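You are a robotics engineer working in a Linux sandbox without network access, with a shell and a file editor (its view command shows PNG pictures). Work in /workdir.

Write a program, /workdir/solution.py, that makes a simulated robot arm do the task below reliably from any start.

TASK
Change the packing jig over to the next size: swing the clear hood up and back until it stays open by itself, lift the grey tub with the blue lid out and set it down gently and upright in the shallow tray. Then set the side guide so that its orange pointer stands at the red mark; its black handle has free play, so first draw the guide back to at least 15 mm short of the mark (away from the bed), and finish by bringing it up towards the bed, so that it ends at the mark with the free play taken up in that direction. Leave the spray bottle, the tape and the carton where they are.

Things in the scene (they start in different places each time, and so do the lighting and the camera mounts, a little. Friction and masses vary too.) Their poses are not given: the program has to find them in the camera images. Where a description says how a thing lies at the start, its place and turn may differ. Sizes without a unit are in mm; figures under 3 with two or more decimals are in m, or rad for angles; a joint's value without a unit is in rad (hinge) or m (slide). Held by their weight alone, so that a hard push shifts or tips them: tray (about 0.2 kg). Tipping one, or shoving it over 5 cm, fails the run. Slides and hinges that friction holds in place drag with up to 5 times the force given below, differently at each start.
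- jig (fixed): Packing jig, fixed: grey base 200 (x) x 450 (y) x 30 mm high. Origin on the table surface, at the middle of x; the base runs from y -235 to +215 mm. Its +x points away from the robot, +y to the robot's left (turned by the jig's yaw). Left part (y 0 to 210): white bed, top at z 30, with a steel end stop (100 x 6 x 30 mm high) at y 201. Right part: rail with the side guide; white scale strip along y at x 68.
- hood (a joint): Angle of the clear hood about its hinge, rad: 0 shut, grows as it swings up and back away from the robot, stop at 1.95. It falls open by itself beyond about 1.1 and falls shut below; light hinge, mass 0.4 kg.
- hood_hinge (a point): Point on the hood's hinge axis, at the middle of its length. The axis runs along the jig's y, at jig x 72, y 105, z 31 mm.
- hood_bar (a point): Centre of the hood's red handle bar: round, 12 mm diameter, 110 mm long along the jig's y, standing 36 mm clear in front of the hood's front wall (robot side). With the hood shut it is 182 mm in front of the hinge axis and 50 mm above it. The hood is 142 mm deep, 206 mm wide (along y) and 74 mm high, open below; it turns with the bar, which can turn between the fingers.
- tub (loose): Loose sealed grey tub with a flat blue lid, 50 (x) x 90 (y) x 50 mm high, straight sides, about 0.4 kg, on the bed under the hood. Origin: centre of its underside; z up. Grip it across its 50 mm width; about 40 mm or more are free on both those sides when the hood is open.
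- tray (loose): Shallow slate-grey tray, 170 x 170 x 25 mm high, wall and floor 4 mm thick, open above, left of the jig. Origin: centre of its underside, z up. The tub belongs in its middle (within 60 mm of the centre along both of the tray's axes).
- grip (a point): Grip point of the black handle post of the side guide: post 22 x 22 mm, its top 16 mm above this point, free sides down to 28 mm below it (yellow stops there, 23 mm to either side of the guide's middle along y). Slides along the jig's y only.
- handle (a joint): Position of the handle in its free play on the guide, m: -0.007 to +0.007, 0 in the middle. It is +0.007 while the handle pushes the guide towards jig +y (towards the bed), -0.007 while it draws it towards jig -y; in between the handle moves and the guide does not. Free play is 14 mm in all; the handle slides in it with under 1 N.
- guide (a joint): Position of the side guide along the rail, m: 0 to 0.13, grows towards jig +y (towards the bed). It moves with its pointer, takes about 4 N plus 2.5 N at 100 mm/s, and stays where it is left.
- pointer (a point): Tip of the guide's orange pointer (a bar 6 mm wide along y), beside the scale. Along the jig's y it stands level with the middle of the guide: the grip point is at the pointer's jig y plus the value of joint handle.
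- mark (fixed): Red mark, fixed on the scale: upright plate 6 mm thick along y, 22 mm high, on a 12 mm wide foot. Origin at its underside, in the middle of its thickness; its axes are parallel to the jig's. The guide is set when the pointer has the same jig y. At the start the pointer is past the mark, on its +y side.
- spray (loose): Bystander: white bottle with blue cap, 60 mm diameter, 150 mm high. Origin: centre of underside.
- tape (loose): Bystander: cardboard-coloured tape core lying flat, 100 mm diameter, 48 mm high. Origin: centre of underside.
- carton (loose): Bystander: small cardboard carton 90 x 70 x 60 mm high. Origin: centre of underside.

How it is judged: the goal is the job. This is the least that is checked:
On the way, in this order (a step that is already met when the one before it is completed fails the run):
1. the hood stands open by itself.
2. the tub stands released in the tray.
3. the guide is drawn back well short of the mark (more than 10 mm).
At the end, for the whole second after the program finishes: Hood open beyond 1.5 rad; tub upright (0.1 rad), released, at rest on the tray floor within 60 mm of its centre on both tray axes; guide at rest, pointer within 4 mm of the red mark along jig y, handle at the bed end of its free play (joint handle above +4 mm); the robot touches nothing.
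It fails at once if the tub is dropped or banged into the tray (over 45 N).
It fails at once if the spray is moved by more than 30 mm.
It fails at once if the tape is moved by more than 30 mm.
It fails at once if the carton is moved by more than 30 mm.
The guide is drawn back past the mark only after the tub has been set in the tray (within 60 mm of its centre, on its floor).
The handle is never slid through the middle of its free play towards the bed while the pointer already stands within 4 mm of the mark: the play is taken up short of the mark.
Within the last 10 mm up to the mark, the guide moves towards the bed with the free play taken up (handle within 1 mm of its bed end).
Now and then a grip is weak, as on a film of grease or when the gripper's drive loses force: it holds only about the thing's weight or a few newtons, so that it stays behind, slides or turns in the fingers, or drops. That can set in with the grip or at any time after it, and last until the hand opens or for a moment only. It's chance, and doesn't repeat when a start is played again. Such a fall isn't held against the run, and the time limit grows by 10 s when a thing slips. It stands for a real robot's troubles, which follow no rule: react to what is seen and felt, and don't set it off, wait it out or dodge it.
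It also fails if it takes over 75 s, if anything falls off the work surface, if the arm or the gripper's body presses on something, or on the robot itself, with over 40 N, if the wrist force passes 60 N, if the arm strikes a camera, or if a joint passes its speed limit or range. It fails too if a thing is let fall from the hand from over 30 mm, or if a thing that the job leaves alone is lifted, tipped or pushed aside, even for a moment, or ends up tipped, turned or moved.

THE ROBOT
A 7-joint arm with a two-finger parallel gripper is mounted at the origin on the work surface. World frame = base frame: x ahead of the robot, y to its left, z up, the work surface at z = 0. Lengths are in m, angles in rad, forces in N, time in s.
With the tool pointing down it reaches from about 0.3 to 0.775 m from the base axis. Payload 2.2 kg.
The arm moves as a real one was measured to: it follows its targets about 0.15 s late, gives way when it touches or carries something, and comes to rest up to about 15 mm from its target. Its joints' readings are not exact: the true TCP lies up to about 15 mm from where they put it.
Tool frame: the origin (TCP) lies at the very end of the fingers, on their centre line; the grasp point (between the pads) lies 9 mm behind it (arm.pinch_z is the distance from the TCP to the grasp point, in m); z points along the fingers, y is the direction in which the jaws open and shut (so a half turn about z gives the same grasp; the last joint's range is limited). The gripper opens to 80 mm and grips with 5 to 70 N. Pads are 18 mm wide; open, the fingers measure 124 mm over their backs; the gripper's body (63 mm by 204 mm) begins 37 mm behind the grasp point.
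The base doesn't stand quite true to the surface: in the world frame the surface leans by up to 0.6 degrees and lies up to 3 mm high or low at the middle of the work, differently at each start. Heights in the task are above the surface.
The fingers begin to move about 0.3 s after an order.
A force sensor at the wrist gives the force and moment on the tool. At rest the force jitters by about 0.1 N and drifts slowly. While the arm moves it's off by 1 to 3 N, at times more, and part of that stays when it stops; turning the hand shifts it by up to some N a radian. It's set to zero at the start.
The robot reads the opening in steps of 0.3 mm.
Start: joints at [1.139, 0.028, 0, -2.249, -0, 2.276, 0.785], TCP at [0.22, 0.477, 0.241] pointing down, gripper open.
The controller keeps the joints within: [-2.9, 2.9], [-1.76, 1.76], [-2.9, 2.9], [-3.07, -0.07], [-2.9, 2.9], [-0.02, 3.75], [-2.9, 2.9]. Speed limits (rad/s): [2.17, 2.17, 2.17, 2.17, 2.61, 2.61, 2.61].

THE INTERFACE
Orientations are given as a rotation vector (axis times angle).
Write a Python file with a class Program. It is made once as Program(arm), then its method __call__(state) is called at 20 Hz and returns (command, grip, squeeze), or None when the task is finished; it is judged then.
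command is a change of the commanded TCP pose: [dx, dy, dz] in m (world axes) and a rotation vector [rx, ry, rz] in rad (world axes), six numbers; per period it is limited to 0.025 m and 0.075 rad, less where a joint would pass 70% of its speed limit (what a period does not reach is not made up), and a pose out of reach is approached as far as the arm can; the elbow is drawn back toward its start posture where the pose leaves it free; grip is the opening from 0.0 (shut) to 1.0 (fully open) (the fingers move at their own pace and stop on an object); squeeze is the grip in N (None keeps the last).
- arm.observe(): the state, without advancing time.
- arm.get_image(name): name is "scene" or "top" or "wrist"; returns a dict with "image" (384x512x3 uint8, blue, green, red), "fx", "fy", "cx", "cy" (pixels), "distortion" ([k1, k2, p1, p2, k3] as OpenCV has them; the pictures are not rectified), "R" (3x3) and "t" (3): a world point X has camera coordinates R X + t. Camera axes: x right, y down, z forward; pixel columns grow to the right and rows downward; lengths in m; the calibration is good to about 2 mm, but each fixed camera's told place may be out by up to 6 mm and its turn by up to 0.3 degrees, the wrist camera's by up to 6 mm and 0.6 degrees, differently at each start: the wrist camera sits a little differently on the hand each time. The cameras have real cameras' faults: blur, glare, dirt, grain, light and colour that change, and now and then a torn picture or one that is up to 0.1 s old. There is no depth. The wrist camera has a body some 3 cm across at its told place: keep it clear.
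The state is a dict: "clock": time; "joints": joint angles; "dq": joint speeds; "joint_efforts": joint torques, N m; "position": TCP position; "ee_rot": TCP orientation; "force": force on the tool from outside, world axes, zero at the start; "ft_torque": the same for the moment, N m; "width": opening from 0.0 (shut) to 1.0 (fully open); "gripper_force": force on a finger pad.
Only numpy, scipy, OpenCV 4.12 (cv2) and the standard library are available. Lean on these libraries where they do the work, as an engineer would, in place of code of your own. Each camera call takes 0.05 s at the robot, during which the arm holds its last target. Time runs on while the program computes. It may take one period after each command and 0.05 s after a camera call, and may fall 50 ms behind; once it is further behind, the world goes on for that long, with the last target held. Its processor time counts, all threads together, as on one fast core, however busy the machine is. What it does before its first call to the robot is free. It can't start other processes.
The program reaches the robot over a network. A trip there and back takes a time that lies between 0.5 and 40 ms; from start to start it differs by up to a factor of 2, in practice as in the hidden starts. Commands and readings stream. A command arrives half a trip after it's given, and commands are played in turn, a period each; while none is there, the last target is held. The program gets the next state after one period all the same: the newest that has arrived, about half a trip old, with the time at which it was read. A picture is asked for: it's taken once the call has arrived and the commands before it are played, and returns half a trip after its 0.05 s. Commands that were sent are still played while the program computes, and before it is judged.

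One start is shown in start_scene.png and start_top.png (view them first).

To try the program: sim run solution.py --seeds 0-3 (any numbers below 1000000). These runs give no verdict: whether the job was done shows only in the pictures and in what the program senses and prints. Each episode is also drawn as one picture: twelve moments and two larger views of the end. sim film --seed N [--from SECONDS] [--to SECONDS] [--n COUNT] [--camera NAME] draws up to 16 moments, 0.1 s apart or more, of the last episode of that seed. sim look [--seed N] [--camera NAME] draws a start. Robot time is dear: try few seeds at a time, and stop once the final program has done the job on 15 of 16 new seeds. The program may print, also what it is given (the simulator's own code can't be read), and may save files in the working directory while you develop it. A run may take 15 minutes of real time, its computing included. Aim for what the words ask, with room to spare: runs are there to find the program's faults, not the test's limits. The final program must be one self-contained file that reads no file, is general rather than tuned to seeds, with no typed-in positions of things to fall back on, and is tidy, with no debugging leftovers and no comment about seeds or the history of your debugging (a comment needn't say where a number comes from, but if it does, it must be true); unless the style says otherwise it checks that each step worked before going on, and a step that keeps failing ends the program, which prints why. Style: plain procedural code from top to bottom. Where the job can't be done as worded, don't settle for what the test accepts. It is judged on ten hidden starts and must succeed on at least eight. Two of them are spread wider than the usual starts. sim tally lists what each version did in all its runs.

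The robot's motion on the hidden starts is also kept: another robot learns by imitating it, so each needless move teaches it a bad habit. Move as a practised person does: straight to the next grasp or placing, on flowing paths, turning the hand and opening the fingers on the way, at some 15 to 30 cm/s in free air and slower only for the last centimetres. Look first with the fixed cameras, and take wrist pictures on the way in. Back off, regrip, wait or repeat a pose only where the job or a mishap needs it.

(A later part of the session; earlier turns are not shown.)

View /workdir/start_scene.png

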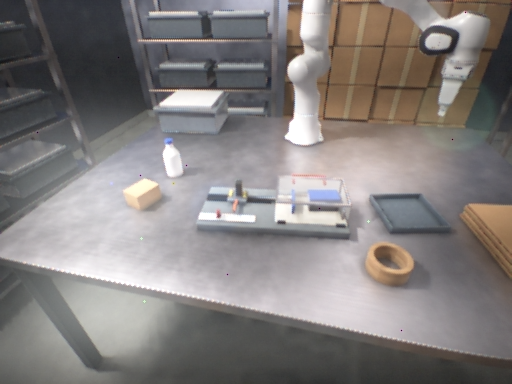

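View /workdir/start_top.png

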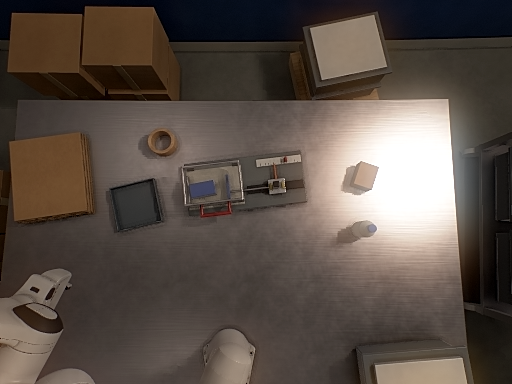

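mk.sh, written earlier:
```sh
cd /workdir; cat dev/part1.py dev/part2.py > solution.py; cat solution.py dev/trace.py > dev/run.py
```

```bash
cd /workdir && cat -n dev/part2.py; cat dev/mk.sh dev/trace.py dev/fault.py
```

```bash
cd /workdir && cat -n dev/part1.py; sim tally
```

```text
     1	
     2	
     3	# ---------------------------------------------------------------- driving the arm
     4	# Whatever takes robot time is a generator: it yields one command a period and is sent the new state.
     5	
     6	def start_robot(arm):
     7	    """The record of the arm that all steps share.
     8	
     9	    `position`, `rotation` and `speed` are as planned, `trail` holds the last few planned poses, and
    10	    `trim` is what is added to the plan, giving `sent`, so that the arm really gets there.
    11	    """
    12	    state = arm.observe()
    13	    pose = state["position"].copy(), Rotation.from_rotvec(state["ee_rot"])
    14	    return SimpleNamespace(arm=arm, state=state, position=pose[0], rotation=pose[1], speed=0.0,
    15	                           trail=deque([pose] * 5, maxlen=5), trim=np.zeros(6), sent=pose, true_speed=0.0,
    16	                           opening=FULL_OPENING, squeeze=20.0, tare=np.zeros(3),
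    17	                           mount=np.zeros(6), hand_in_camera=None)
    18	
    19	
    20	def force(robot):
    21	    return robot.state["force"] - robot.tare
    22	
    23	
    24	def width(robot):
    25	    return robot.state["width"] * FULL_OPENING
    26	
    27	
    28	def hand_rotation(yaw, lean=0.0, tilt=0.0):
    29	    """Fingers down, jaws along the x of a frame with this yaw, camera on its +y side.  `lean` swings the
    30	    fingertips towards its +x, `tilt` towards its +y."""
    31	    return Rotation.from_euler("ZXY", [yaw, tilt, -lean]) * turn("z", np.pi / 2) * turn("x", np.pi)
    32	
    33	
    34	def due_position(robot):
    35	    """Where the arm should be by now, as it follows its targets late."""
    36	    return 0.6 * robot.trail[0][0] + 0.4 * robot.trail[1][0]
    37	
    38	
    39	def command(robot, position, rotation, give=(), untrimmed=()):
    40	    """Aim for a pose for one period.
    41	
    42	    The arm's offset is trimmed out while it is slow, except along the `untrimmed` axes; along the `give`
    43	    axes the hand yields to the force it feels instead.
    44	    """
    45	    (old_position, old_rotation), state = robot.trail[0], robot.state
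    46	    speed = max(np.linalg.norm(position - old_position) / (5 * PERIOD), robot.true_speed)
    47	    spin = (rotation * old_rotation.inv()).magnitude() / (5 * PERIOD)
    48	    calm = 1 / (1 + (speed / 0.05) ** 2 + (spin / 0.1) ** 2)
    49	    shift = 0.12 * calm * (due_position(robot) - state["position"]) - 0.08 * (1 - calm) ** 8 * robot.trim[:3]
    50	    twist = 0.08 * calm * (old_rotation * Rotation.from_rotvec(state["ee_rot"]).inv()).as_rotvec()
    51	    for axis in (*give, *untrimmed):
    52	        shift -= (shift @ axis) * axis
    53	    for axis in give:
    54	        felt = force(robot) @ axis
    55	        shift += 6e-5 * (felt - np.clip(felt, -2.5, 2.5)) * axis
    56	    limit = np.repeat([0.025, 0.05], 3)
    57	    robot.trim = np.clip(robot.trim + np.append(shift, twist), -limit, limit)
    58	    target = position + robot.trim[:3], Rotation.from_rotvec(robot.trim[3:]) * rotation
    59	    change = np.append(target[0] - robot.sent[0], (target[1] * robot.sent[1].inv()).as_rotvec())
    60	    robot.position, robot.rotation, robot.sent = position, rotation, target
    61	    robot.trail.append((position, rotation))
    62	    robot.state = yield change, robot.opening / FULL_OPENING, robot.squeeze
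    63	    robot.true_speed = np.linalg.norm(robot.state["position"] - state["position"]) / PERIOD
    64	
    65	
    66	def follow(robot, points, rotation, speed, end_speed=0.0, slow=(0.0, 0.0), opening=None, give=None,
    67	           stop=None, max_force=15.0):
    68	    """Run along a dense path, turning the hand to `rotation` on the way.
    69	
    70	    `slow` is (distance, speed) for the last stretch, `opening` is ordered once the hand has left what it
    71	    held, and `give` returns the axes to yield along.  False if `stop` or a contact ended the move early.
    72	    """
    73	    gaps = np.maximum(np.linalg.norm(np.diff(points, axis=0), axis=1), 1e-7)
    74	    run = np.append(0, np.cumsum(gaps))
    75	    heading = np.diff(points, axis=0) / gaps[:, None]
    76	    bend = np.pad(np.linalg.norm(np.diff(heading, axis=0), axis=1) / gaps[1:], 1)
    77	    start, twist = robot.rotation, (rotation * robot.rotation.inv()).as_rotvec()
    78	    speed = min(speed, 0.6 * run[-1] / (np.linalg.norm(twist) + 1e-6))
    79	    limit = np.minimum(speed, np.sqrt(1.5 * ACCELERATION / (bend + 1e-6)))
    80	    limit[run > run[-1] - slow[0]] = min(slow[1], speed)
    81	    limit[0], limit[-1] = min(robot.speed, speed), min(end_speed, speed)
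    82	    pace = np.sqrt((limit[:, None] ** 2 + 2 * ACCELERATION * abs(run - run[:, None])).min(0))
    83	    clock = np.append(0, np.cumsum(2 * gaps / (pace[1:] + pace[:-1])))
    84	    robot.speed = 0.0
    85	    for now in np.linspace(0, clock[-1], int(clock[-1] / PERIOD) + 2)[1:]:
    86	        gone = np.interp(now, clock, run)
    87	        if opening is not None and gone > 0.04:
    88	            robot.opening = opening
    89	        share = min(gone / (0.9 * run[-1]), 1)
    90	        position = np.array([np.interp(now, clock, coordinate) for coordinate in points.T])
    91	        facing = Rotation.from_rotvec(twist * share ** 2 * (3 - 2 * share)) * start
    92	        yield from command(robot, position, facing, give() if give else ())
    93	        if stop and stop():
    94	            return False
    95	        if np.linalg.norm(force(robot)) > max_force and force(robot) @ (position - due_position(robot)) < 0:
    96	            yield from glide(robot, robot.state["position"] - robot.position)
    97	            return False
    98	    robot.speed = pace[-1]
    99	    return True
   100	
   101	
   102	def move(robot, waypoints, rotation, speed=FREE_SPEED, **options):
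   103	    """Move to the last waypoint on a smooth curve that rounds off the others."""
   104	    corners = np.vstack([robot.position, *waypoints])
   105	    degree = min(len(corners) - 1, 2)
   106	    knots = np.pad(np.linspace(0, 1, len(corners) - degree + 1), degree, mode="edge")
   107	    points = BSpline(knots, corners, degree)(np.linspace(0, 1, 150))
   108	    return (yield from follow(robot, points, rotation, speed, **options))
   109	
   110	
   111	def travel(robot, waypoints, rotation, **options):
   112	    """A move through free air, where a contact is a failure."""
   113	    if not (yield from move(robot, waypoints, rotation, max_force=22.0, **options)):
   114	        raise JobFailed("the hand met an obstacle on its way")
   115	
   116	
   117	def glide(robot, offset, periods=5):
   118	    """Shift the target evenly, to take the load off the arm."""
   119	    for _ in range(periods):
   120	        yield from command(robot, robot.position + offset / periods, robot.rotation, untrimmed=np.eye(3))
   121	
   122	
   123	def hold(robot, periods, **options):
   124	    robot.speed = 0.0
   125	    for _ in range(periods):
   126	        yield from command(robot, robot.position, robot.rotation, **options)
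   127	
   128	
   129	def grasp(robot, squeeze, expected_width):
   130	    """Close the fingers on a thing, once the hand is on course.  True if they stop at its width."""
   131	    for _ in range(30):
   132	        if np.linalg.norm(robot.state["position"] - due_position(robot)) < 0.008:
   133	            break
   134	        yield from hold(robot, 1)
   135	    robot.opening, robot.squeeze = 0.0, squeeze
   136	    widths = [width(robot)] * 2
   137	    yield from hold(robot, 7)
   138	    robot.tare = robot.state["force"].copy()
   139	    while len(widths) < 30 and (widths[-2] - widths[-1] > 0.0005 or widths[0] - widths[-1] < 0.004):
   140	        yield from hold(robot, 1, give=[robot.rotation.apply([0, 1, 0])])
   141	        widths.append(width(robot))
   142	    return abs(width(robot) - expected_width) < 0.005
   143	
   144	
   145	def release(robot, opening, clear_width):
   146	    """Open the fingers, and wait only until they have passed `clear_width`."""
   147	    robot.opening = opening
   148	    for _ in range(40):
   149	        if width(robot) >= clear_width:
   150	            return
   151	        yield from hold(robot, 1, untrimmed=np.eye(3))
   152	    raise JobFailed("the fingers do not open")
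   153	
   154	
   155	def take_picture(robot, camera):
   156	    """A picture with its colour maps.  A wrist picture also tells where the hand was when it was taken."""
   157	    pic = add_colour_maps(robot.arm.get_image(camera), despeckle=camera == "wrist")
   158	    if camera != "wrist":
   159	        return pic
   160	    if robot.hand_in_camera is None:
   161	        robot.hand_in_camera = pic["R"] @ robot.state["position"] + pic["t"]
   162	    pic["hand"] = pic["R"].T @ (robot.hand_in_camera - pic["t"])
   163	    return remounted(pic, robot.mount)
   164	
   165	
   166	def look(robot, measure, cameras=("wrist",) * 3, at_hand=None):
   167	    """Apply `measure` to new pictures until one is clear; failing that take the best, if it is passable.
   168	
   169	    `at_hand` is a picture to try first.  Returns None if nothing can be made out.
   170	    """
   171	    best, best_confidence = None, 0.45
   172	    for camera in ([None] if at_hand else []) + list(cameras):
   173	        result, confidence = measure(take_picture(robot, camera) if camera else at_hand)
   174	        if confidence > best_confidence:
   175	            best, best_confidence = result, confidence
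   176	        if confidence > 0.72:
   177	            break
   178	    clock, robot.state = robot.state["clock"], robot.arm.observe()
   179	    robot.trail.extend([robot.trail[-1]] * round((robot.state["clock"] - clock) / PERIOD))
   180	    return best
   181	
   182	
   183	def must_see(robot, what, *args, **options):
   184	    result = look(robot, *args, **options)
   185	    if result is None:
   186	        raise JobFailed(f"cannot make out {what}")
   187	    return result
   188	
   189	
   190	# ---------------------------------------------------------------- the hood
   191	
   192	def look_at_bar(robot, jig):
   193	    """The jig's frame from two wrist pictures that agree, since a torn one misjudges the height."""
   194	    previous = None
   195	    for _ in range(4):
   196	        measured = look(robot, lambda pic: measure_jig(pic, jig))
   197	        if measured is None or (previous is not None and np.linalg.norm((measured - previous)[:3]) < 0.003):
   198	            return measured
   199	        previous = measured
   200	    return previous
   201	
   202	
   203	def swing_hood(robot, jig):
   204	    """From just above the bar: take it and carry it round the hinge to just short of the stop."""
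   205	    tip = -robot.arm.pinch_z * UP
   206	    bar = place(jig, BAR)
   207	    if not (yield from move(robot, [bar + 0.035 * UP, bar + tip], hand_rotation(jig[3]), 0.14, slow=(0.012, 0.05))):
   208	        return
   209	    if not (yield from grasp(robot, 25.0, 0.012)):
   210	        return
   211	
   212	    def hinge_axes():
   213	        spoke = robot.state["position"] - tip - place(jig, HINGE)
   214	        return spoke / np.linalg.norm(spoke), turn("z", jig[3]).apply([0, 1, 0])
   215	
   216	    # The bar turns between the fingers.  Near the limit of its reach the hand leans outwards, and at that
   217	    # limit it leaves the rest of the way to the hood's own weight.
   218	    angles = np.linspace(0, 1.88, 100)
   219	    arc = np.array([bar_position(jig, angle) for angle in angles])
   220	    arc = arc[(np.linalg.norm(arc[:, :2], axis=1) < 0.85) | (angles < 1.35)]
   221	    rotation = hand_rotation(jig[3], lean=np.clip(4 * (np.linalg.norm(arc[-1, :2]) - 0.73), 0, 0.48))
   222	    arc += np.linspace(tip, robot.arm.pinch_z * rotation.apply(UP), len(arc))
   223	    yield from follow(robot, arc, rotation, 0.18, slow=(0.015, 0.07), give=hinge_axes,
   224	                      stop=lambda: width(robot) < 0.006, max_force=35.0)
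   225	
   226	
   227	def open_hood(robot, jig):
   228	    """Open the hood.  Returns the jig's frame as the wrist camera measured it."""
   229	    robot.opening = opening = 0.034
   230	    way_in = place(jig, BAR + 0.15 * UP)
   231	    for _ in range(ATTEMPTS):
   232	        view = place(jig, BAR + [0.005, 0, 0.07])           # the camera sees the bar between the fingers
   233	        yield from travel(robot, [way_in, view], hand_rotation(jig[3]), end_speed=LOOK_SPEED)
   234	        measured = look_at_bar(robot, jig)
   235	        if measured is not None:
   236	            jig = measured
   237	            yield from swing_hood(robot, jig)
   238	            yield from release(robot, opening, 0.022)
   239	        if look(robot, lambda pic: find_open_hood(pic, jig), ("wrist", "scene", "top")) is not None:
   240	            return jig
   241	        print("The hood is not open: going for its bar again.")
   242	        way_in = robot.position + 0.04 * UP
   243	    raise JobFailed("the hood does not stay open, or its bar cannot be made out")
   244	
   245	
   246	# ---------------------------------------------------------------- the tub
   247	
   248	def stands_in_tray(tub, tray):
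   249	    if tub is None:
   250	        return False
   251	    x, y, z = local(tray, tub[:3])
   252	    return max(abs(x), abs(y)) < 0.048 and abs(z - TRAY_FLOOR - TUB_HEIGHT / 2) < 0.012 and max(abs(tub[4:])) < 0.12
   253	
   254	
   255	def carry_tub(robot, jig, tub, spot):
   256	    """From just above the tub: take it and set it down level at `spot` on the tray's floor.
   257	
   258	    A tipped tub is taken with the hand tilted half as far, and set down with it tilted the other way.
   259	    Returns the tub as it should now stand, or None if it was missed or lost.
   260	    """
   261	    tilt = tub[4] / 2
   262	    rotation = hand_rotation(tub[3], tilt=tilt)
   263	    back = rotation.apply(-UP)
   264	    from_centre = max(0.009, tub_half_height(tilt) - 0.025) - robot.arm.pinch_z
   265	    tip = tub[:3] + from_centre * back
   266	    if not (yield from move(robot, [tip + 0.05 * back, tip], rotation, 0.14, slow=(0.012, 0.06))):
   267	        return None
   268	    if not (yield from grasp(robot, 45.0, 0.050)):
   269	        return None
   270	
   271	    rotation = hand_rotation(jig[3], tilt=-tilt)
   272	    centre = spot + TUB_HEIGHT / 2 * UP
   273	    tip = centre + from_centre * rotation.apply(-UP)
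   274	    carried = deque([force(robot)[2]], maxlen=16)
   275	
   276	    def lost():
   277	        return width(robot) < 0.044
   278	
   279	    def near_floor():
   280	        return np.linalg.norm(robot.state["position"] - tip) < 0.045
   281	
   282	    def borne_up(by):
   283	        return force(robot)[2] > np.median(carried) + by
   284	
   285	    def carry_ends():
   286	        if not near_floor():
   287	            carried.append(force(robot)[2])
   288	        return lost() or (near_floor() and borne_up(6.0))
   289	
   290	    high = jig[2] + 0.13                        # the tub clears the end stop, the hand's body the bottle
   291	    waypoints = [robot.position + 0.02 * UP, [*robot.position[:2], high], [*tip[:2], high],
   292	                 tip + 0.04 * UP, tip + 0.006 * UP]
   293	    yield from move(robot, waypoints, rotation, 0.24, end_speed=0.035, slow=(0.02, 0.06), stop=carry_ends,
   294	                    max_force=25.0)
   295	    if lost():
   296	        return None
   297	    if not near_floor():
   298	        raise JobFailed("the tub met an obstacle on its way to the tray")
   299	    yield from move(robot, [tip - 0.02 * UP], rotation, 0.035, stop=lambda: lost() or borne_up(4.0))
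   300	    return np.append(centre, [jig[3], 0, 0])
   301	
   302	
   303	def look_for_tub(robot, jig):
   304	    """After a mishap: rise and find the tub below the hand, or else with a fixed camera's help."""
   305	    rotation = hand_rotation(jig[3])
   306	    high = jig[2] + 0.16
   307	    around = np.array([*robot.state["position"][:2], jig[2] + 0.065, jig[3]])
   308	    yield from travel(robot, [robot.position + 0.03 * robot.rotation.apply(-UP), [*around[:2], high]], rotation)
   309	    yield from hold(robot, 3)
   310	    tub = look(robot, lambda pic: measure_fallen_tub(pic, jig, around), ("wrist",) * 2)
   311	    if tub is None:
   312	        area = shifted(jig, [-0.05, 0.35, 0.065])
   313	        yaws = np.linspace(-1.5, 1.5, 11)
   314	        lid = must_see(robot, "the tub's lid, so the tub may lie on it",
   315	                       lambda pic: find_lid(pic, area, (0.15, 0.25), yaws), ("top", "scene"))
   316	        around[:2] = lid[:2]
   317	        yield from travel(robot, [[*around[:2], high]], rotation)
   318	        yield from hold(robot, 3)
   319	        tub = must_see(robot, "how the tub lies", lambda pic: measure_fallen_tub(pic, jig, around))
   320	    if abs(tub[5]) > 0.4:
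   321	        raise JobFailed("the tub is tipped sideways")
   322	    return tub
   323	
   324	
   325	def move_tub(robot, jig, tub, tray, spot):
   326	    """Move the tub from the bed to `spot` in the tray."""
   327	    clear_of_hood = robot.position + 0.04 * robot.rotation.apply(-UP)
   328	    yield from travel(robot, [clear_of_hood, [*tub[:2], clear_of_hood[2]], tub[:3] + 0.085 * UP],
   329	                      hand_rotation(tub[3]), end_speed=LOOK_SPEED, opening=FULL_OPENING)
   330	    tub = must_see(robot, "the tub", lambda pic: measure_tub(pic, tub, (0.012, 0.006), 0.001))
   331	    for _ in range(ATTEMPTS):
   332	        placed = yield from carry_tub(robot, jig, tub, spot)
   333	        yield from release(robot, FULL_OPENING, 0.058)
   334	        if placed is not None:
   335	            if stands_in_tray(look(robot, lambda pic: measure_tub(pic, placed, (0.02, 0.02), 0.05)), tray):
   336	                return
   337	        print("The tub is not seen standing in the tray: looking for it.")
   338	        tub = yield from look_for_tub(robot, jig)
   339	        if stands_in_tray(tub, tray):
   340	            return
   341	    raise JobFailed("the tub does not get into the tray")
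   342	
   343	
   344	# ---------------------------------------------------------------- the guide
   345	
   346	def slide(robot, guide, distance, top_speed, sag=0.0, tolerance=0.0005):
   347	    """Move the held handle `distance` along the rail, positive towards the bed.
   348	
   349	    The arm gives way under the guide's drag, so this goes by where the hand really is; `sag` is how far
   350	    it is expected to give.  False if the handle is lost or jams.
   351	    """
   352	    across, along = turn("z", guide[3]).apply([[1, 0, 0], [0, np.sign(distance), 0]])
   353	    goal = robot.state["position"] @ along + abs(distance)
   354	    speed = 0.0
   355	    for _ in range(120):
   356	        left = goal - robot.state["position"] @ along
   357	        if width(robot) < 0.017 or np.linalg.norm(force(robot)) > 45:
   358	            return False
   359	        if left < tolerance:
   360	            return True
   361	        under_way = (robot.position - due_position(robot)) @ along
   362	        given = (robot.sent[0] - robot.state["position"]) @ along - under_way
   363	        to_order = left - under_way + max(sag - given, 0)
   364	        speed = np.clip(4 * to_order + 0.002, 0, min(top_speed, speed + 0.5 * ACCELERATION * PERIOD))
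   365	        yield from command(robot, robot.position + speed * PERIOD * along, robot.rotation,
   366	                           give=(across, UP), untrimmed=[along])
   367	    return False
   368	
   369	
   370	def look_at_held_guide(robot, guide, play):
   371	    """The guide while the hand holds its handle at one end of the play.  None if the grip has slipped."""
   372	    def measure(pic):
   373	        measured, confidence = measure_guide(pic, guide)
   374	        return (measured, pic["hand"]), confidence
   375	
   376	    seen = look(robot, measure)
   377	    if seen is None:
   378	        return None
   379	    guide, hand_then = seen
   380	    hand_y = local(guide, robot.state["position"])[1]
   381	    guide[4] += hand_y - local(guide, hand_then)[1]
   382	    return guide if abs(hand_y - guide[4] - play) < 0.012 else None
   383	
   384	
   385	def bring_to_mark(robot, guide):
   386	    """With the handle held: draw the guide back, then push it up to the mark.  True if it got there."""
   387	    to_draw = PLAY                              # the handle may be anywhere in its play: reckon with the middle
   388	    to_take_up = sag = 0.0
   389	    for _ in range(2):
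   390	        if guide[4] < -WELL_SHORT:
   391	            break
   392	        if not (yield from slide(robot, guide, -(guide[4] + to_draw + DRAW_BACK), 0.08, tolerance=0.002)):
   393	            return False
   394	        guide = look_at_held_guide(robot, guide, -PLAY)
   395	        if guide is None:
   396	            return False
   397	        to_draw, to_take_up = 0.0, 2 * PLAY
   398	        sag = 0.8 * np.linalg.norm((robot.sent[0] - robot.state["position"])[:2])
   399	    if guide[4] >= -WELL_SHORT:
   400	        return False
   401	    for top_speed in (0.07, 0.025, 0.025):
   402	        if not (yield from slide(robot, guide, to_take_up - guide[4] + 0.0005, top_speed, sag)):
   403	            return False
   404	        guide = look_at_held_guide(robot, guide, PLAY)
   405	        if guide is None:
   406	            return False
   407	        if guide[4] > -0.0015:
   408	            return True
   409	        to_take_up = sag = 0.0
   410	    return False
   411	
   412	
   413	def set_guide(robot, guide):
   414	    """Set the side guide to the mark, with its play taken up towards the bed."""
   415	    def over_rail(y, height):
   416	        return place(guide, [RAIL_X, y, POST_GRIP_Z - robot.arm.pinch_z + height])
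   417	
   418	    def measure(pic):
   419	        measured, confidence = measure_guide(pic, guide)
   420	        return (measured, play_shows(pic, measured)), confidence
   421	
   422	    opening, high = 0.044, guide[2] + 0.17
   423	    view = over_rail(guide[4], 0.06)
   424	    yield from travel(robot, [robot.position + 0.02 * UP, [*robot.position[:2], high], [*view[:2], high], view],
   425	                      hand_rotation(guide[3]), end_speed=LOOK_SPEED, opening=opening)
   426	    guide, _ = must_see(robot, "the pointer and the mark", measure)
   427	    along = turn("z", guide[3]).apply([0, 1, 0])
   428	    for _ in range(ATTEMPTS):
   429	        way_down = [over_rail(guide[4], 0.04), over_rail(guide[4], 0)]
   430	        pushed = ((yield from move(robot, way_down, hand_rotation(guide[3]), 0.12, slow=(0.012, 0.06)))
   431	                  and (yield from grasp(robot, 70.0, 0.022))
   432	                  and (yield from bring_to_mark(robot, guide)))
   433	
   434	        # Most of the load comes off the arm before the fingers open, so that the hand does not spring on.
   435	        robot.opening = opening
   436	        yield from glide(robot, 0.7 * ((robot.state["position"] - robot.sent[0]) @ along) * along)
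   437	        yield from release(robot, opening, 0.032)
   438	        way_up = [robot.position + 0.05 * UP] if pushed else [robot.position + 0.06 * UP, over_rail(0, 0.07)]
   439	        yield from travel(robot, way_up, robot.rotation)
   440	        yield from hold(robot, 3)
   441	        guide, loose = must_see(robot, "the pointer and the mark", measure)
   442	        if pushed and abs(guide[4]) < 0.0028 and not loose:
   443	            print(f"Done: the pointer is {guide[4] * 1000:+.1f} mm from the mark.")
   444	            return
   445	        print("The guide is not set: taking its handle again.")
   446	    raise JobFailed("the guide does not come to stand at the mark")
   447	
   448	
   449	# ---------------------------------------------------------------- the job
   450	
   451	def job(arm):
   452	    robot = start_robot(arm)
   453	    mount = look(robot, lambda pic: find_camera_mount(pic, robot.position, robot.rotation))
   454	    if mount is None:
   455	        print("The fingertips cannot be made out: using the wrist camera as told.")
   456	    else:
   457	        robot.mount = mount
   458	
   459	    fixed = dict(cameras=("top", "scene"), at_hand=take_picture(robot, "top"))
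   460	    seen_jig = must_see(robot, "the jig", find_jig, **fixed)
   461	    tray = must_see(robot, "the tray", lambda pic: find_tray(pic, seen_jig), **fixed)
   462	    bed = shifted(seen_jig, [0, 0.11, BED_Z + TUB_HEIGHT])
   463	    lid = must_see(robot, "the tub", lambda pic: find_lid(pic, bed, (0.06, 0.07), (-0.12, 0, 0.12)), **fixed)
   464	    guide = must_see(robot, "the guide", lambda pic: find_guide(pic, seen_jig, np.arange(-0.23, -0.06, 0.001)), **fixed)
   465	    spot = place(tray, TRAY_FLOOR * UP)
   466	    cap, confidence = find_bottle_cap(fixed["at_hand"], tray)
   467	    if confidence > 0.6:
   468	        spot[0] -= np.clip(0.165 - (cap[0] - spot[0]), 0, 0.03)     # room for the hand's body
   469	
   470	    jig = yield from open_hood(robot, seen_jig)
   471	
   472	    # Carry what the fixed camera saw over to where the hand finds things.
   473	    offset = place(jig, BAR) - place(seen_jig, BAR)
   474	    tub = tub_under(lid + np.append(offset, 0))
   475	    tray[:3] += offset
   476	    guide[:4] = shifted(jig, local(seen_jig, guide[:3]))
   477	
   478	    yield from move_tub(robot, jig, tub, tray, spot + offset)
   479	    yield from set_guide(robot, guide)
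   480	
   481	
   482	class Program:
   483	    def __init__(self, arm):
   484	        self.steps = job(arm)
   485	        self.started = False
   486	
   487	    def __call__(self, state):
   488	        try:
   489	            if self.started:
   490	                return self.steps.send(state)
   491	            self.started = True
   492	            return next(self.steps)
   493	        except StopIteration:
   494	            return None
   495	        except JobFailed as reason:
   496	            print(f"Stopped: {reason}.")
   497	            return None
cd /workdir; cat dev/part1.py dev/part2.py > solution.py; cat solution.py dev/trace.py > dev/run.py

# ---- development tracing (appended to the solution for test runs only)
import pickle, time
np.set_printoptions(precision=1, suppress=True, linewidth=200)
LOG = dict(ticks=[], pics=[], events=[])
R = {}
_sr = start_robot
def start_robot(arm):
    R['r'] = _sr(arm); return R['r']
_tp = take_picture
def take_picture(robot, camera):
    p = _tp(robot, camera)
    LOG['pics'].append((robot.state['clock'], camera, {k: p[k] for k in ('image','fx','fy','cx','cy','distortion','R','t')}))
    return p
def _wrap(name):
    f = globals()[name]
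    def g(*a, **k):
        r = f(*a, **k)
        if r[0] is None: return r
        q = '%s c=%.2f' % (r[0] * 1e3, r[1])
        print('%.2f' % R['r'].state['clock'], name, q, LOG.pop('q', ''))
        LOG['events'].append((len(LOG['pics']) - 1, name, [np.copy(x) for x in a[1:] if not callable(x)], r[0].copy()))
        return r
    globals()[name] = g
_fo = fit_outline
def fit_outline(*a, **k):
    r = _fo(*a, **k); LOG['q'] = ' '.join('%s=%.2f' % x for x in sorted(r[1].items())); return r
for n in ('measure_jig', 'measure_tub', 'measure_fallen_tub', 'measure_guide', 'find_open_hood'): _wrap(n)
_gr = grasp
def grasp(robot, *a):
    n = len(LOG['ticks']); ok = yield from _gr(robot, *a); T = LOG['ticks'][n:]
    i = next((i for i, t in enumerate(T) if t[0]['gripper_force'] > 0), len(T)) - 2
    print('%.2f grasp' % robot.state['clock'], ok, 'err', (T[i][0]['position'] - T[i][1]) * 1e3, 'F', force(robot), 'w %.1f' % (width(robot) * 1e3))
    return ok
_P = Program
class Program(_P):
    def __call__(self, state):
        out = _P.__call__(self, state); r = R['r']
        LOG['ticks'].append((state, r.position.copy(), r.rotation.as_rotvec(), r.trim.copy(), r.opening, r.tare.copy()))
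        if out is None:
            f = 'data/r_%d.pkl' % int(time.time() * 1000); pickle.dump(LOG, open(f, 'wb')); print(f)
        return out

# ---- development only: provoke mishaps to exercise the recoveries
MODE = @MODE@
N = Counter()
_grasp2 = grasp
def grasp(robot, squeeze, w):
    N[w] += 1
    if N[w] == 1 and w == 0.012 and 'hood' in MODE:
        yield from move(robot, [robot.position + 0.012 * UP], robot.rotation, 0.05); squeeze = 5
    if N[w] == 1 and w == 0.022 and 'guide' in MODE: squeeze = 5
    ok = yield from _grasp2(robot, squeeze, w)
    return ok or N[w] == 1
_carry = carry_tub
def carry_tub(robot, jig, tub, spot):
    N['c'] += 1
    if N['c'] == 1 and 'rim' in MODE:
        yield from _carry(robot, jig, tub, spot + [0, -0.10, 0.02]); return None
    if N['c'] == 1 and 'stop' in MODE:
        yield from _carry(robot, jig, tub, place(jig, [-0.03, 0.188, 0.062])); return None
    if N['c'] == 1 and 'over' in MODE:
        yield from _carry(robot, jig, tub, place(jig, [-0.03, 0.213, 0.062])); return None
    if N['c'] == 1 and 'end' in MODE:
        t = tub.copy(); t[4] = 1.4
        yield from _carry(robot, jig, t, spot + [0, 0, 0.024]); return None
    return (yield from _carry(robot, jig, tub, spot))
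```

```text
     1	"""Change the packing jig over: open the hood, move the tub to the tray, set the side guide.
     2	
     3	A frame is [x, y, z, yaw] in the world.  The fixed cameras give the rough layout; the wrist camera
     4	then places each thing relative to the hand, which takes out the error of the joint readings.
     5	Lengths are in m, angles in rad, forces in N.
     6	"""
     7	from collections import Counter, deque
     8	from itertools import product
     9	from types import SimpleNamespace
    10	
    11	import cv2
    12	import numpy as np
    13	from scipy.interpolate import BSpline
    14	from scipy.optimize import least_squares
    15	from scipy.spatial.transform import Rotation
    16	
    17	cv2.setNumThreads(1)
    18	
    19	# Dimensions of the things; places on the jig are in its frame.
    20	HINGE = np.array([0.072, 0.105, 0.031])
    21	BAR = np.array([-0.110, 0.105, 0.081])      # with the hood shut
    22	BED_Z = 0.030
    23	TUB_HEIGHT = 0.050
    24	RAIL_X = -0.032
    25	POST_GRIP_Z = 0.082
    26	SCALE_X = 0.068
    27	PLAY = 0.007                                # half the handle's free play
    28	TRAY_FLOOR = 0.004
    29	
    30	# The hand and its motion.
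    31	PERIOD = 0.05
    32	FULL_OPENING = 0.080
    33	ACCELERATION = 0.7
    34	FREE_SPEED = 0.28
    35	LOOK_SPEED = 0.07                           # while passing the place where a wrist picture is taken
    36	UP = np.array([0.0, 0.0, 1.0])
    37	DRAW_BACK = 0.025                           # how far short of the mark the guide is drawn
    38	WELL_SHORT = 0.018                          # and how far short it must then be seen
    39	ATTEMPTS = 4
    40	
    41	# Each open fingertip: a point on it in the tool frame, and its outline in the wrist picture as
    42	# line segments in pixels from that point.
    43	FINGERTIPS = [
    44	    ((0.007, -0.047, -0.0018), [(-57, 35, -27, 1), (-22, -1, 20, 1), (25, 4, 26, 11), (30, 24, 30, 40),
    45	                             (28, 44, 19, 57), (17, 64, 11, 77), (-38, 33, -12, 1)]),
    46	    ((0.007, 0.047, -0.0018), [(-20, 1, 11, 0), (13, -1, 25, -2), (29, 0, 49, 32), (-22, 4, -22, 14),
    47	                            (-24, 24, -24, 44), (-23, 47, -18, 56), (-17, 64, -11, 78), (12, 0, 30, 32)]),
    48	]
    49	
    50	
    51	class JobFailed(Exception):
    52	    """A step cannot be completed; the text says why."""
    53	
    54	
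    55	# ---------------------------------------------------------------- geometry
    56	
    57	def turn(axis, angle):
    58	    return Rotation.from_euler(axis, angle)
    59	
    60	
    61	def place(frame, points):
    62	    """World coordinates of points given in a frame."""
    63	    c, s = np.cos(frame[3]), np.sin(frame[3])
    64	    return np.asarray(points, float) @ np.array([[c, s, 0], [-s, c, 0], [0, 0, 1]]) + frame[:3]
    65	
    66	
    67	def local(frame, point):
    68	    """Coordinates in a frame of a world point."""
    69	    return turn("z", -frame[3]).apply(point - frame[:3])
    70	
    71	
    72	def shifted(frame, offset):
    73	    return np.append(place(frame, offset), frame[3])
    74	
    75	
    76	def bar_position(jig, angle):
    77	    return place(jig, HINGE + turn("y", angle).apply(BAR - HINGE))
    78	
    79	
    80	def box(xs, ys, zs):
    81	    return np.array(list(product(xs, ys, zs)))
    82	
    83	
    84	def rod(start, end, radius):
    85	    """Corner points of a level round bar."""
    86	    side = np.cross(np.subtract(end, start), [0, 0, 1])
    87	    angle = np.linspace(0, 2 * np.pi, 16, endpoint=False)[:, None]
    88	    ring = radius * (np.cos(angle) * side / np.linalg.norm(side) + np.sin(angle) * [0, 0, 1])
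    89	    return np.vstack([ring + start, ring + end])
    90	
    91	
    92	# ---------------------------------------------------------------- picture tools
    93	
    94	def project(pic, points):
    95	    """Pixels at which world points appear."""
    96	    cam = np.asarray(points) @ pic["R"].T + pic["t"]
    97	    xy = cam[..., :2] / np.maximum(cam[..., 2:], 1e-3)
    98	    r2 = np.minimum((xy * xy).sum(-1, keepdims=True), 1.5)
    99	    k1, k2, _, _, k3 = pic["distortion"]
   100	    return xy * (1 + r2 * (k1 + r2 * (k2 + r2 * k3))) * [pic["fx"], pic["fy"]] + [pic["cx"], pic["cy"]]
   101	
   102	
   103	def sample(image, pixels):
   104	    return cv2.remap(image, pixels.astype(np.float32), None, cv2.INTER_LINEAR, borderMode=cv2.BORDER_REPLICATE)
   105	
   106	
   107	def add_colour_maps(pic, despeckle):
   108	    """Add white-balanced maps of how red, warm, blue and dark each pixel is."""
   109	    image = cv2.medianBlur(pic["image"], 3) if despeckle else pic["image"]
   110	    pixels = image[100::6, ::6].reshape(-1, 3) + 1.0
   111	    pixels = pixels[pixels.max(1) <= max(250, np.percentile(pixels.max(1), 10))]
   112	    saturation = 1 - pixels.min(1) / pixels.max(1)
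   113	    greys = pixels[saturation <= np.percentile(saturation, 30) + 0.15]
   114	    tint = np.median(greys / greys.mean(1, keepdims=True), axis=0)
   115	    b, g, r = (channel.astype(np.float32) / np.float32(t) for channel, t in zip(cv2.split(image), tint))
   116	    pic["red"] = (r - g - 1.3 * np.abs(g - b)) / (r + 30)
   117	    pic["warm"] = (r - b) / (r + 30)
   118	    pic["blue"] = (b - np.maximum(r, g)) / (b + 30)
   119	    pic["dark"] = -0.5 * np.log(np.minimum(b, g) + 10)
   120	    return pic
   121	
   122	
   123	def plan_view(pic, colour, frame, xs, ys):
   124	    """A colour map as it lies on the frame's level plane; rows are x, columns are y."""
   125	    x, y = np.meshgrid(xs, ys, indexing="ij")
   126	    return sample(pic[colour], project(pic, place(frame, np.dstack([x, y, 0 * x]))))
   127	
   128	
   129	def match_shape(pic, colour, around, reach, yaws, rectangles, step):
   130	    """Search a level plane for a coloured shape made of rectangles (x, y, half x, half y).
   131	
   132	    Returns its frame and the correlation there, lowered if the colour is faint.
   133	    """
   134	    n = int(0.08 / step)
   135	    xs, ys = (np.arange(-int(r / step) - n, int(r / step) + n + 1) * step for r in reach)
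   136	    view = np.clip(plan_view(pic, colour, around, xs, ys), 0, 0.35)
   137	    grid = np.mgrid[-n:n + 1, -n:n + 1] * step
   138	    best = -np.inf
   139	    for yaw in yaws:
   140	        x, y = np.tensordot(turn("z", -yaw).as_matrix()[:2, :2], grid, 1)
   141	        inside = np.max([np.minimum(hx - abs(x - cx), hy - abs(y - cy)) for cx, cy, hx, hy in rectangles], 0)
   142	        shape = np.clip(0.5 + inside / step, 0, 1).astype(np.float32)
   143	        _, score, _, (j, i) = cv2.minMaxLoc(cv2.matchTemplate(view, shape - shape.mean(), cv2.TM_CCORR))
   144	        if score > best:
   145	            best, found = score, (i, j, yaw, shape)
   146	    i, j, yaw, shape = found
   147	    patch = view[i:i + 2 * n + 1, j:j + 2 * n + 1]
   148	    correlation = float(cv2.matchTemplate(patch, shape, cv2.TM_CCOEFF_NORMED)[0, 0])
   149	    contrast = np.average(patch, weights=shape) - np.median(patch)
   150	    frame = shifted(around, [xs[i + n], ys[j + n], 0]) + [0, 0, 0, yaw]
   151	    return frame, correlation * min(contrast / 0.12, 1)
   152	
   153	
   154	def edge_strength(gradients, start, end):
   155	    """For every pixel, the contrast across a line segment given relative to that pixel."""
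   156	    start, end = np.asarray(start, float), np.asarray(end, float)
   157	    length = np.linalg.norm(end - start)
   158	    nx, ny = np.array([start[1] - end[1], end[0] - start[0]]) / length
   159	    points = np.rint(np.linspace(start, end, int(length) + 1)).astype(int)
   160	    margin = np.abs(points).max()
   161	    across = np.pad(float(nx) * gradients[0] + float(ny) * gradients[1], margin)
   162	    rows, cols = gradients[0].shape
   163	    total = sum(across[margin + v:margin + v + rows, margin + u:margin + u + cols] for u, v in points)
   164	    return np.abs(total) / len(points)
   165	
   166	
   167	def gradients_of(image):
   168	    return [cv2.Sobel(image, cv2.CV_32F, dx, 1 - dx, scale=0.25) for dx in (1, 0)]
   169	
   170	
   171	def outline_points(pic, solids):
   172	    """Points a few pixels apart on the visible outlines of convex solids (colour, corners).
   173	
   174	    Returns their weights on the stacked corners, their outward normals and their colours.
   175	    """
   176	    pixels = [project(pic, corners).astype(np.float32) for _, corners in solids]
   177	    hulls = [cv2.convexHull(p, returnPoints=False).ravel() for p in pixels]
   178	    first = np.cumsum([0] + [len(p) for p in pixels])
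   179	    weights, normals, colours = [], [], []
   180	    for k, (uv, hull) in enumerate(zip(pixels, hulls)):
   181	        others = [pixels[m][hulls[m]] for m in range(len(solids)) if m != k]
   182	        for a, b in zip(hull, np.roll(hull, -1)):
   183	            side = uv[b] - uv[a]
   184	            length = np.linalg.norm(side)
   185	            count = min(int(length / 5 + 0.6), 12)
   186	            for f in (np.arange(count) + 0.5) / max(count, 1):
   187	                u, v = map(float, uv[a] + f * side)
   188	                if 3 < u < 508 and 3 < v < 380 and all(cv2.pointPolygonTest(o, (u, v), True) < -2 for o in others):
   189	                    row = np.zeros(first[-1])
   190	                    row[[first[k] + a, first[k] + b]] = 1 - f, f
   191	                    weights.append(row)
   192	                    normals.append([side[1] / length, -side[0] / length])
   193	                    colours.append(solids[k][0])
   194	    return np.array(weights), np.array(normals), np.array(colours)
   195	
   196	
   197	def find_edges(pic, pixels, normals, colours, search):
   198	    """How far along each normal its colour falls off, and whether it does so clearly."""
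   199	    steps = np.arange(-search - 1, search + 1.1, 0.5)
   200	    rays = pixels[:, None] + steps[:, None] * normals[:, None]
   201	    profile = np.zeros(rays.shape[:2], np.float32)
   202	    for colour in set(colours):
   203	        profile[colours == colour] = sample(pic[colour], rays[colours == colour])
   204	    fall = np.maximum(profile[:, :-4] - profile[:, 4:], 0)
   205	    steps = steps[2:-2]
   206	    peak = (fall * (1 - 0.5 * (steps / search) ** 2)).argmax(1)
   207	    near_peak = fall ** 2 * (abs(steps - steps[peak, None]) <= 2) + 1e-12
   208	    return (near_peak * steps).sum(1) / near_peak.sum(1), fall[np.arange(len(peak)), peak] > 0.04
   209	
   210	
   211	def fit_outline(pic, model, guess, spread):
   212	    """Adjust a model's parameters until the outlines of its solids lie on the picture's colour edges.
   213	
   214	    `spread` says how far each may be from the guess.  Returns the parameters and, for each colour,
   215	    the share of its outline that lies on an edge.
   216	    """
   217	    params, guess, spread = np.array(guess, float), np.array(guess, float), np.array(spread, float)
   218	    for search in (18, 12, 6, 3):
   219	        weights, normals, colours = outline_points(pic, model(params))
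   220	        if len(weights) < 20:
   221	            return params, Counter()
   222	
   223	        def pixels(p):
   224	            return project(pic, weights @ np.vstack([corners for _, corners in model(p)]))
   225	
   226	        start = pixels(params)
   227	        offsets, seen = find_edges(pic, start, normals, colours, search)
   228	
   229	        def misfit(p):
   230	            return ((pixels(p) - start) * normals).sum(1) - offsets
   231	
   232	        for _ in range(2):
   233	            trust = seen / np.hypot(1, misfit(params) / (search / 4))
   234	            params = least_squares(lambda p: np.append(trust * misfit(p), (p - guess) / spread), params,
   235	                                   x_scale=spread, max_nfev=2).x
   236	    good = seen & (abs(misfit(params)) < 1.5)
   237	    return params, Counter({colour: good[colours == colour].mean() for colour in set(colours)})
   238	
   239	
   240	# ---------------------------------------------------------------- finding things
   241	# Each find_ and measure_ function returns its result and a confidence, which is near 1 if all is clear.
   242	
   243	def find_camera_mount(pic, position, rotation):
   244	    """Error of the wrist camera's told pose (rotation vector, shift), from where the open fingertips
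   245	    appear with the hand at this pose."""
   246	    anchors = position + rotation.apply([anchor for anchor, _ in FINGERTIPS])
   247	    seen = []
   248	    for pixel, (_, segments) in zip(np.rint(project(pic, anchors)).astype(int), FINGERTIPS):
   249	        left, top = max(pixel[0] - 100, 0), pixel[1] - 45
   250	        gradients = gradients_of(pic["dark"][top:, left:pixel[0] + 100])
   251	        score = sum(np.sqrt(np.hypot(s[2] - s[0], s[3] - s[1]) * edge_strength(gradients, s[:2], s[2:]))
   252	                    for s in segments)
   253	        _, _, _, (u, v) = cv2.minMaxLoc(score[10:80, pixel[0] - 35 - left:pixel[0] + 35 - left])
   254	        seen.append([pixel[0] - 35 + u, top + 10 + v])
   255	    spread = np.repeat([0.005, 0.004], 3)
   256	
   257	    def residuals(mount):
   258	        return np.append(project(remounted(pic, mount), anchors) - seen, mount / spread)
   259	
   260	    result = least_squares(residuals, np.zeros(6), x_scale=spread)
   261	    return result.x, 1 - result.cost / 25
   262	
   263	
   264	def remounted(pic, mount):
   265	    twist = Rotation.from_rotvec(mount[:3]).as_matrix()
   266	    return dict(pic, R=twist @ pic["R"], t=twist @ pic["t"] + mount[3:])
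   267	
   268	
   269	def match_bar(pic, around, reach, yaws, step):
   270	    shape = [(0, 0, 0.006, 0.055), (0.02, -0.05, 0.02, 0.005), (0.02, 0.05, 0.02, 0.005)]
   271	    return match_shape(pic, "red", around, reach, yaws, shape, step)
   272	
   273	
   274	def find_jig(pic):
   275	    """The jig's frame in a fixed camera's picture, from the shut hood's red handle."""
   276	    workspace = np.array([0.5, 0.05, BAR[2], 0])
   277	    bar, _ = match_bar(pic, workspace, (0.25, 0.45), (-0.5, -0.25, 0, 0.25, 0.5), 0.006)
   278	    bar, match = match_bar(pic, bar, (0.015, 0.015), np.linspace(-0.24, 0.24, 17), 0.003)
   279	    return shifted(bar, -BAR), match
   280	
   281	
   282	def match_tray(pic, around, reach, yaws, step):
   283	    """Search a level plane for the tray's square outline.  Returns its frame and its contrast."""
   284	    half = 0.083 / step
   285	    xs, ys = (np.arange(-r - 0.12, r + 0.12, step) for r in reach)
   286	    gradients = gradients_of(plan_view(pic, "dark", around, xs, ys))
   287	    cardboard = cv2.blur(plan_view(pic, "warm", around, xs, ys), (int(half), int(half))) > 0.2
   288	    best = -np.inf
   289	    for yaw in yaws:
   290	        corners = turn("z", -yaw).apply([[-half, -half, 0], [half, -half, 0], [half, half, 0], [-half, half, 0]])
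   291	        sides = [cv2.dilate(edge_strength(gradients, corners[k - 1, :2], corners[k, :2]), np.ones((2, 2)))
   292	                 for k in range(4)]
   293	        _, score, _, (j, i) = cv2.minMaxLoc(np.prod(np.minimum(sides, 0.3), 0) ** 0.25 * ~cardboard)
   294	        if score > best:
   295	            best, found = score, shifted(around, [xs[i] - step / 2, ys[j] - step / 2, 0]) + [0, 0, 0, yaw]
   296	    return found, best
   297	
   298	
   299	def find_tray(pic, jig):
   300	    """The tray's frame in a fixed camera's picture; it is searched for to the left of the jig."""
   301	    beside = shifted(jig, [-0.05, 0.55, 0.015])
   302	    tray, _ = match_tray(pic, beside, (0.2, 0.22), np.linspace(-np.pi / 4, np.pi / 4, 12, endpoint=False), 0.008)
   303	    tray, contrast = match_tray(pic, tray, (0.02, 0.02), (-0.08, -0.04, 0, 0.04, 0.08), 0.004)
   304	    return shifted(tray, [0, 0, -0.015]), contrast / 0.12 if local(jig, tray[:3])[1] > 0.28 else 0.0
   305	
   306	
   307	def find_lid(pic, around, reach, yaws):
   308	    """A level lid's frame, searched for on the plane of `around`."""
   309	    return match_shape(pic, "blue", around, reach, yaws, [(0, 0, 0.025, 0.045)], 0.004)
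   310	
   311	
   312	def find_bottle_cap(pic, tray):
   313	    """The spray bottle's cap, if it stands behind the tray."""
   314	    behind = np.array([tray[0] + 0.15, tray[1], tray[2] + 0.145, 0])
   315	    return match_shape(pic, "blue", behind, (0.06, 0.09), [0], [(0, 0, 0.015, 0.015)], 0.004)
   316	
   317	
   318	def find_open_hood(pic, jig):
   319	    """The red bar, searched for where it is with the hood at its stop."""
   320	    around = np.append(bar_position(jig, 1.93), jig[3])
   321	    bar, match = match_shape(pic, "red", around, (0.04, 0.025), [0], [(0, 0, 0.008, 0.055)], 0.004)
   322	    return bar, match / 0.7
   323	
   324	
   325	def find_guide(pic, jig, ys):
   326	    """The guide, roughly, with its pointer and the mark at two of `ys` along the jig.
   327	
   328	    A guide is the jig's frame slid along to the mark, followed by the pointer's y in that frame.
   329	    """
   330	    peaks = []
   331	    for colour, z, xs in (("warm", 0.046, (0.012, 0.042)), ("red", 0.042, (0.05, 0.09))):
   332	        view = plan_view(pic, colour, shifted(jig, [0, 0, z]), np.arange(*xs, 0.002), ys)
   333	        profile = np.maximum(view, 0).mean(0, keepdims=True)
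   334	        profile = (cv2.blur(profile, (7, 1)) - cv2.blur(profile, (41, 1))).ravel()
   335	        peaks.append((ys[profile.argmax()], profile.max()))
   336	    (pointer_y, mark_y), heights = zip(*peaks)
   337	    return np.append(shifted(jig, [0, mark_y, 0]), pointer_y - mark_y), min(heights) / 0.03
   338	
   339	
   340	def measure_jig(pic, jig):
   341	    """The jig's frame from a wrist picture of the shut hood's handle."""
   342	    # A finger may hide the far leg, so that goes by another colour map and does not count for the confidence.
   343	    rods = [("red", rod((0, -0.055, 0), (0, 0.055, 0), 0.006)),
   344	            ("red", rod((0, 0.05, 0), (0.04, 0.05, 0), 0.005)),
   345	            ("warm", rod((0, -0.05, 0), (0.04, -0.05, 0), 0.005))]
   346	    bar, _ = match_bar(pic, shifted(jig, BAR), (0.04, 0.04), (-0.05, 0, 0.05), 0.002)
   347	    bar, fitted = fit_outline(pic, lambda frame: [(colour, place(frame, corners)) for colour, corners in rods],
   348	                              bar, (0.01, 0.01, 0.015, 0.05))
   349	    return shifted(bar, -BAR), fitted["red"]
   350	
   351	
   352	def tub_attitude(tub):
   353	    """A tub is the frame of its centre followed by its tilts about its own x and y."""
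   354	    return Rotation.from_euler("ZXY", tub[3:])
   355	
   356	
   357	def tub_half_height(tilt):
   358	    return TUB_HEIGHT / 2 * np.cos(tilt) + 0.045 * abs(np.sin(tilt))
   359	
   360	
   361	def lid_solid(tub, from_y=-0.045):
   362	    return [("blue", tub[:3] + tub_attitude(tub).apply(box((-0.025, 0.025), (from_y, 0.045), (0.017, 0.025))))]
   363	
   364	
   365	def tub_under(lid, tilt=0.0):
   366	    tub = np.append(lid, [tilt, 0])
   367	    tub[:3] -= tub_attitude(tub).apply(TUB_HEIGHT / 2 * UP)
   368	    return tub
   369	
   370	
   371	def measure_tub(pic, tub, reach, tilt_spread):
   372	    """The tub from a wrist picture, if it stands about level and within `reach` of where it is expected.
   373	
   374	    The lid's far end is left out, as it can merge with the guide's blue plate.
   375	    """
   376	    lid, _ = find_lid(pic, shifted(tub, TUB_HEIGHT / 2 * UP), reach, np.linspace(-0.24, 0.24, 7))
   377	    tub, fitted = fit_outline(pic, lambda p: lid_solid(p, -0.015), tub_under(lid),
   378	                              (0.01, 0.01, 0.002, 0.1, tilt_spread, tilt_spread))
   379	    return tub, fitted["blue"] / 0.8
   380	
   381	
   382	def measure_fallen_tub(pic, jig, around):
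   383	    """The tub from a wrist picture, however it is turned and tipped along its length, on table or bed."""
   384	    lid, _ = find_lid(pic, around, (0.08, 0.12), np.linspace(-1.5, 1.5, 21))
   385	    steps = np.arange(-0.06, 0.0601, 0.002)
   386	    blue = cv2.moments((plan_view(pic, "blue", lid, steps, steps) > 0.15).astype(np.uint8))
   387	    if blue["m00"] < 100:
   388	        return None, 0.0
   389	    middle = place(lid, [steps[0] + 0.002 * blue[moment] / blue["m00"] for moment in ("m01", "m10")] + [0])
   390	    eye = -pic["R"].T @ pic["t"]
   391	    guesses = [tub_under(lid)]
   392	    for yaw, tilt, ground in product((lid[3], jig[3]), (0, 0.4, -0.4, 0.8, -0.8, -1.5), (0, BED_Z)):
   393	        height = jig[2] + ground + tub_half_height(tilt) + TUB_HEIGHT / 2 * np.cos(tilt)
   394	        guesses.append(tub_under(np.append(eye + (middle - eye) * (height - eye[2]) / (middle - eye)[2], yaw), tilt))
   395	    tub, fitted = max((fit_outline(pic, lid_solid, guess, (0.02, 0.02, 0.01, 0.2, 0.2, 0.05)) for guess in guesses),
   396	                      key=lambda fit: fit[1]["blue"])
   397	    sight = eye - tub[:3] - tub_attitude(tub).apply(TUB_HEIGHT / 2 * UP)
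   398	    facing = tub_attitude(tub).apply(UP) @ sight / np.linalg.norm(sight)        # a lid seen edge-on fits anything
   399	    return tub, fitted["blue"] if fitted["blue"] > 0.65 and facing > 0.15 else 0.0
   400	
   401	
   402	def guide_solids(guide):
   403	    """The pointer, the yellow stop on the bed side, and the mark's plate and foot."""
   404	    y = guide[4]
   405	    return [(colour, place(guide, corners)) for colour, corners in (
   406	        ("warm", box((-0.005, 0.053), (y - 0.003, y + 0.003), (0.042, 0.048))),
   407	        ("warm", box((RAIL_X - 0.013, RAIL_X + 0.013), (y + 0.0195, y + 0.0273), (0.048, 0.0545))),
   408	        ("red", box((SCALE_X - 0.008, SCALE_X + 0.008), (-0.003, 0.003), (0.031, 0.053))),
   409	        ("red", box((SCALE_X - 0.008, SCALE_X + 0.008), (-0.006, 0.006), (0.031, 0.035))))]
   410	
   411	
   412	def measure_guide(pic, guide):
   413	    """The guide from a wrist picture."""
   414	    guess, _ = find_guide(pic, guide, np.arange(-0.07, 0.13, 0.001))
   415	    guide, fitted = fit_outline(pic, guide_solids, guess, (0.005, 0.005, 0.005, 0.02, 0.005))
   416	    return guide, min(fitted["warm"], fitted["red"] + 0.25)      # the mark is often at the picture's edge
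   417	
   418	
   419	def play_shows(pic, guide):
   420	    """Whether bright bare carriage shows between the black post and the stop on the bed side."""
   421	    plays = np.arange(-0.012, 0.003, 0.0005)
   422	    post_side = shifted(guide, [RAIL_X, guide[4] + 0.011, 0.049])
   423	    dark = plan_view(pic, "dark", post_side, np.linspace(-0.007, 0.007, 8), plays).mean(0)
   424	    return dark[plays > -PLAY].min() < np.median(dark[plays < -0.009]) - 0.13
versions 1-4: 25 runs
version 5, dev/stale.py: 2 runs, on seeds 2-3; peak wrist force 2 N, highest fall 0 mm, largest shift of a thing to be left alone 0 mm
version 6, dev/run.py: 1 runs, on seeds 0; peak wrist force 14 N, highest fall 0 mm, largest shift of a thing to be left alone 0 mm
version 7, dev/run.py: 3 runs, on seeds 1-3; peak wrist force 22 N, highest fall 0 mm, largest shift of a thing to be left alone 0 mm
version 8, dev/run.py: 4 runs, on seeds 3-6; peak wrist force 16 N, highest fall 0 mm, largest shift of a thing to be left alone 0 mm
version 9, dev/f_7.py: 1 runs, on seeds 7; peak wrist force 14 N, highest fall 0 mm, largest shift of a thing to be left alone 0 mm
version 10, dev/f_8.py: 1 runs, on seeds 8; peak wrist force 14 N, highest fall 2 mm, largest shift of a thing to be left alone 0 mm
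version 11, dev/f_9.py: 1 runs, on seeds 9; peak wrist force 12 N, highest fall 5 mm, largest shift of a thing to be left alone 0 mm
version 12, dev/f_8.py: 2 runs, on seeds 8; peak wrist force 14 N, highest fall 0 mm, largest shift of a thing to be left alone 0 mm
version 13, dev/f_9.py: 1 runs, on seeds 9; peak wrist force 12 N, highest fall 0 mm, largest shift of a thing to be left alone 0 mm
version 14, dev/run.py: 6 runs, on seeds 20-25; peak wrist force 17 N, highest fall 0 mm, largest shift of a thing to be left alone 0 mm
version 15, dev/run.py: 4 runs, on seeds 24,26-28; peak wrist force 16 N, highest fall 0 mm, largest shift of a thing to be left alone 0 mm
version 16, dev/f_29.py: 1 runs, on seeds 29; peak wrist force 46 N, highest fall 0 mm, largest shift of a thing to be left alone 0 mm
The program as it stands hasn't run.
```

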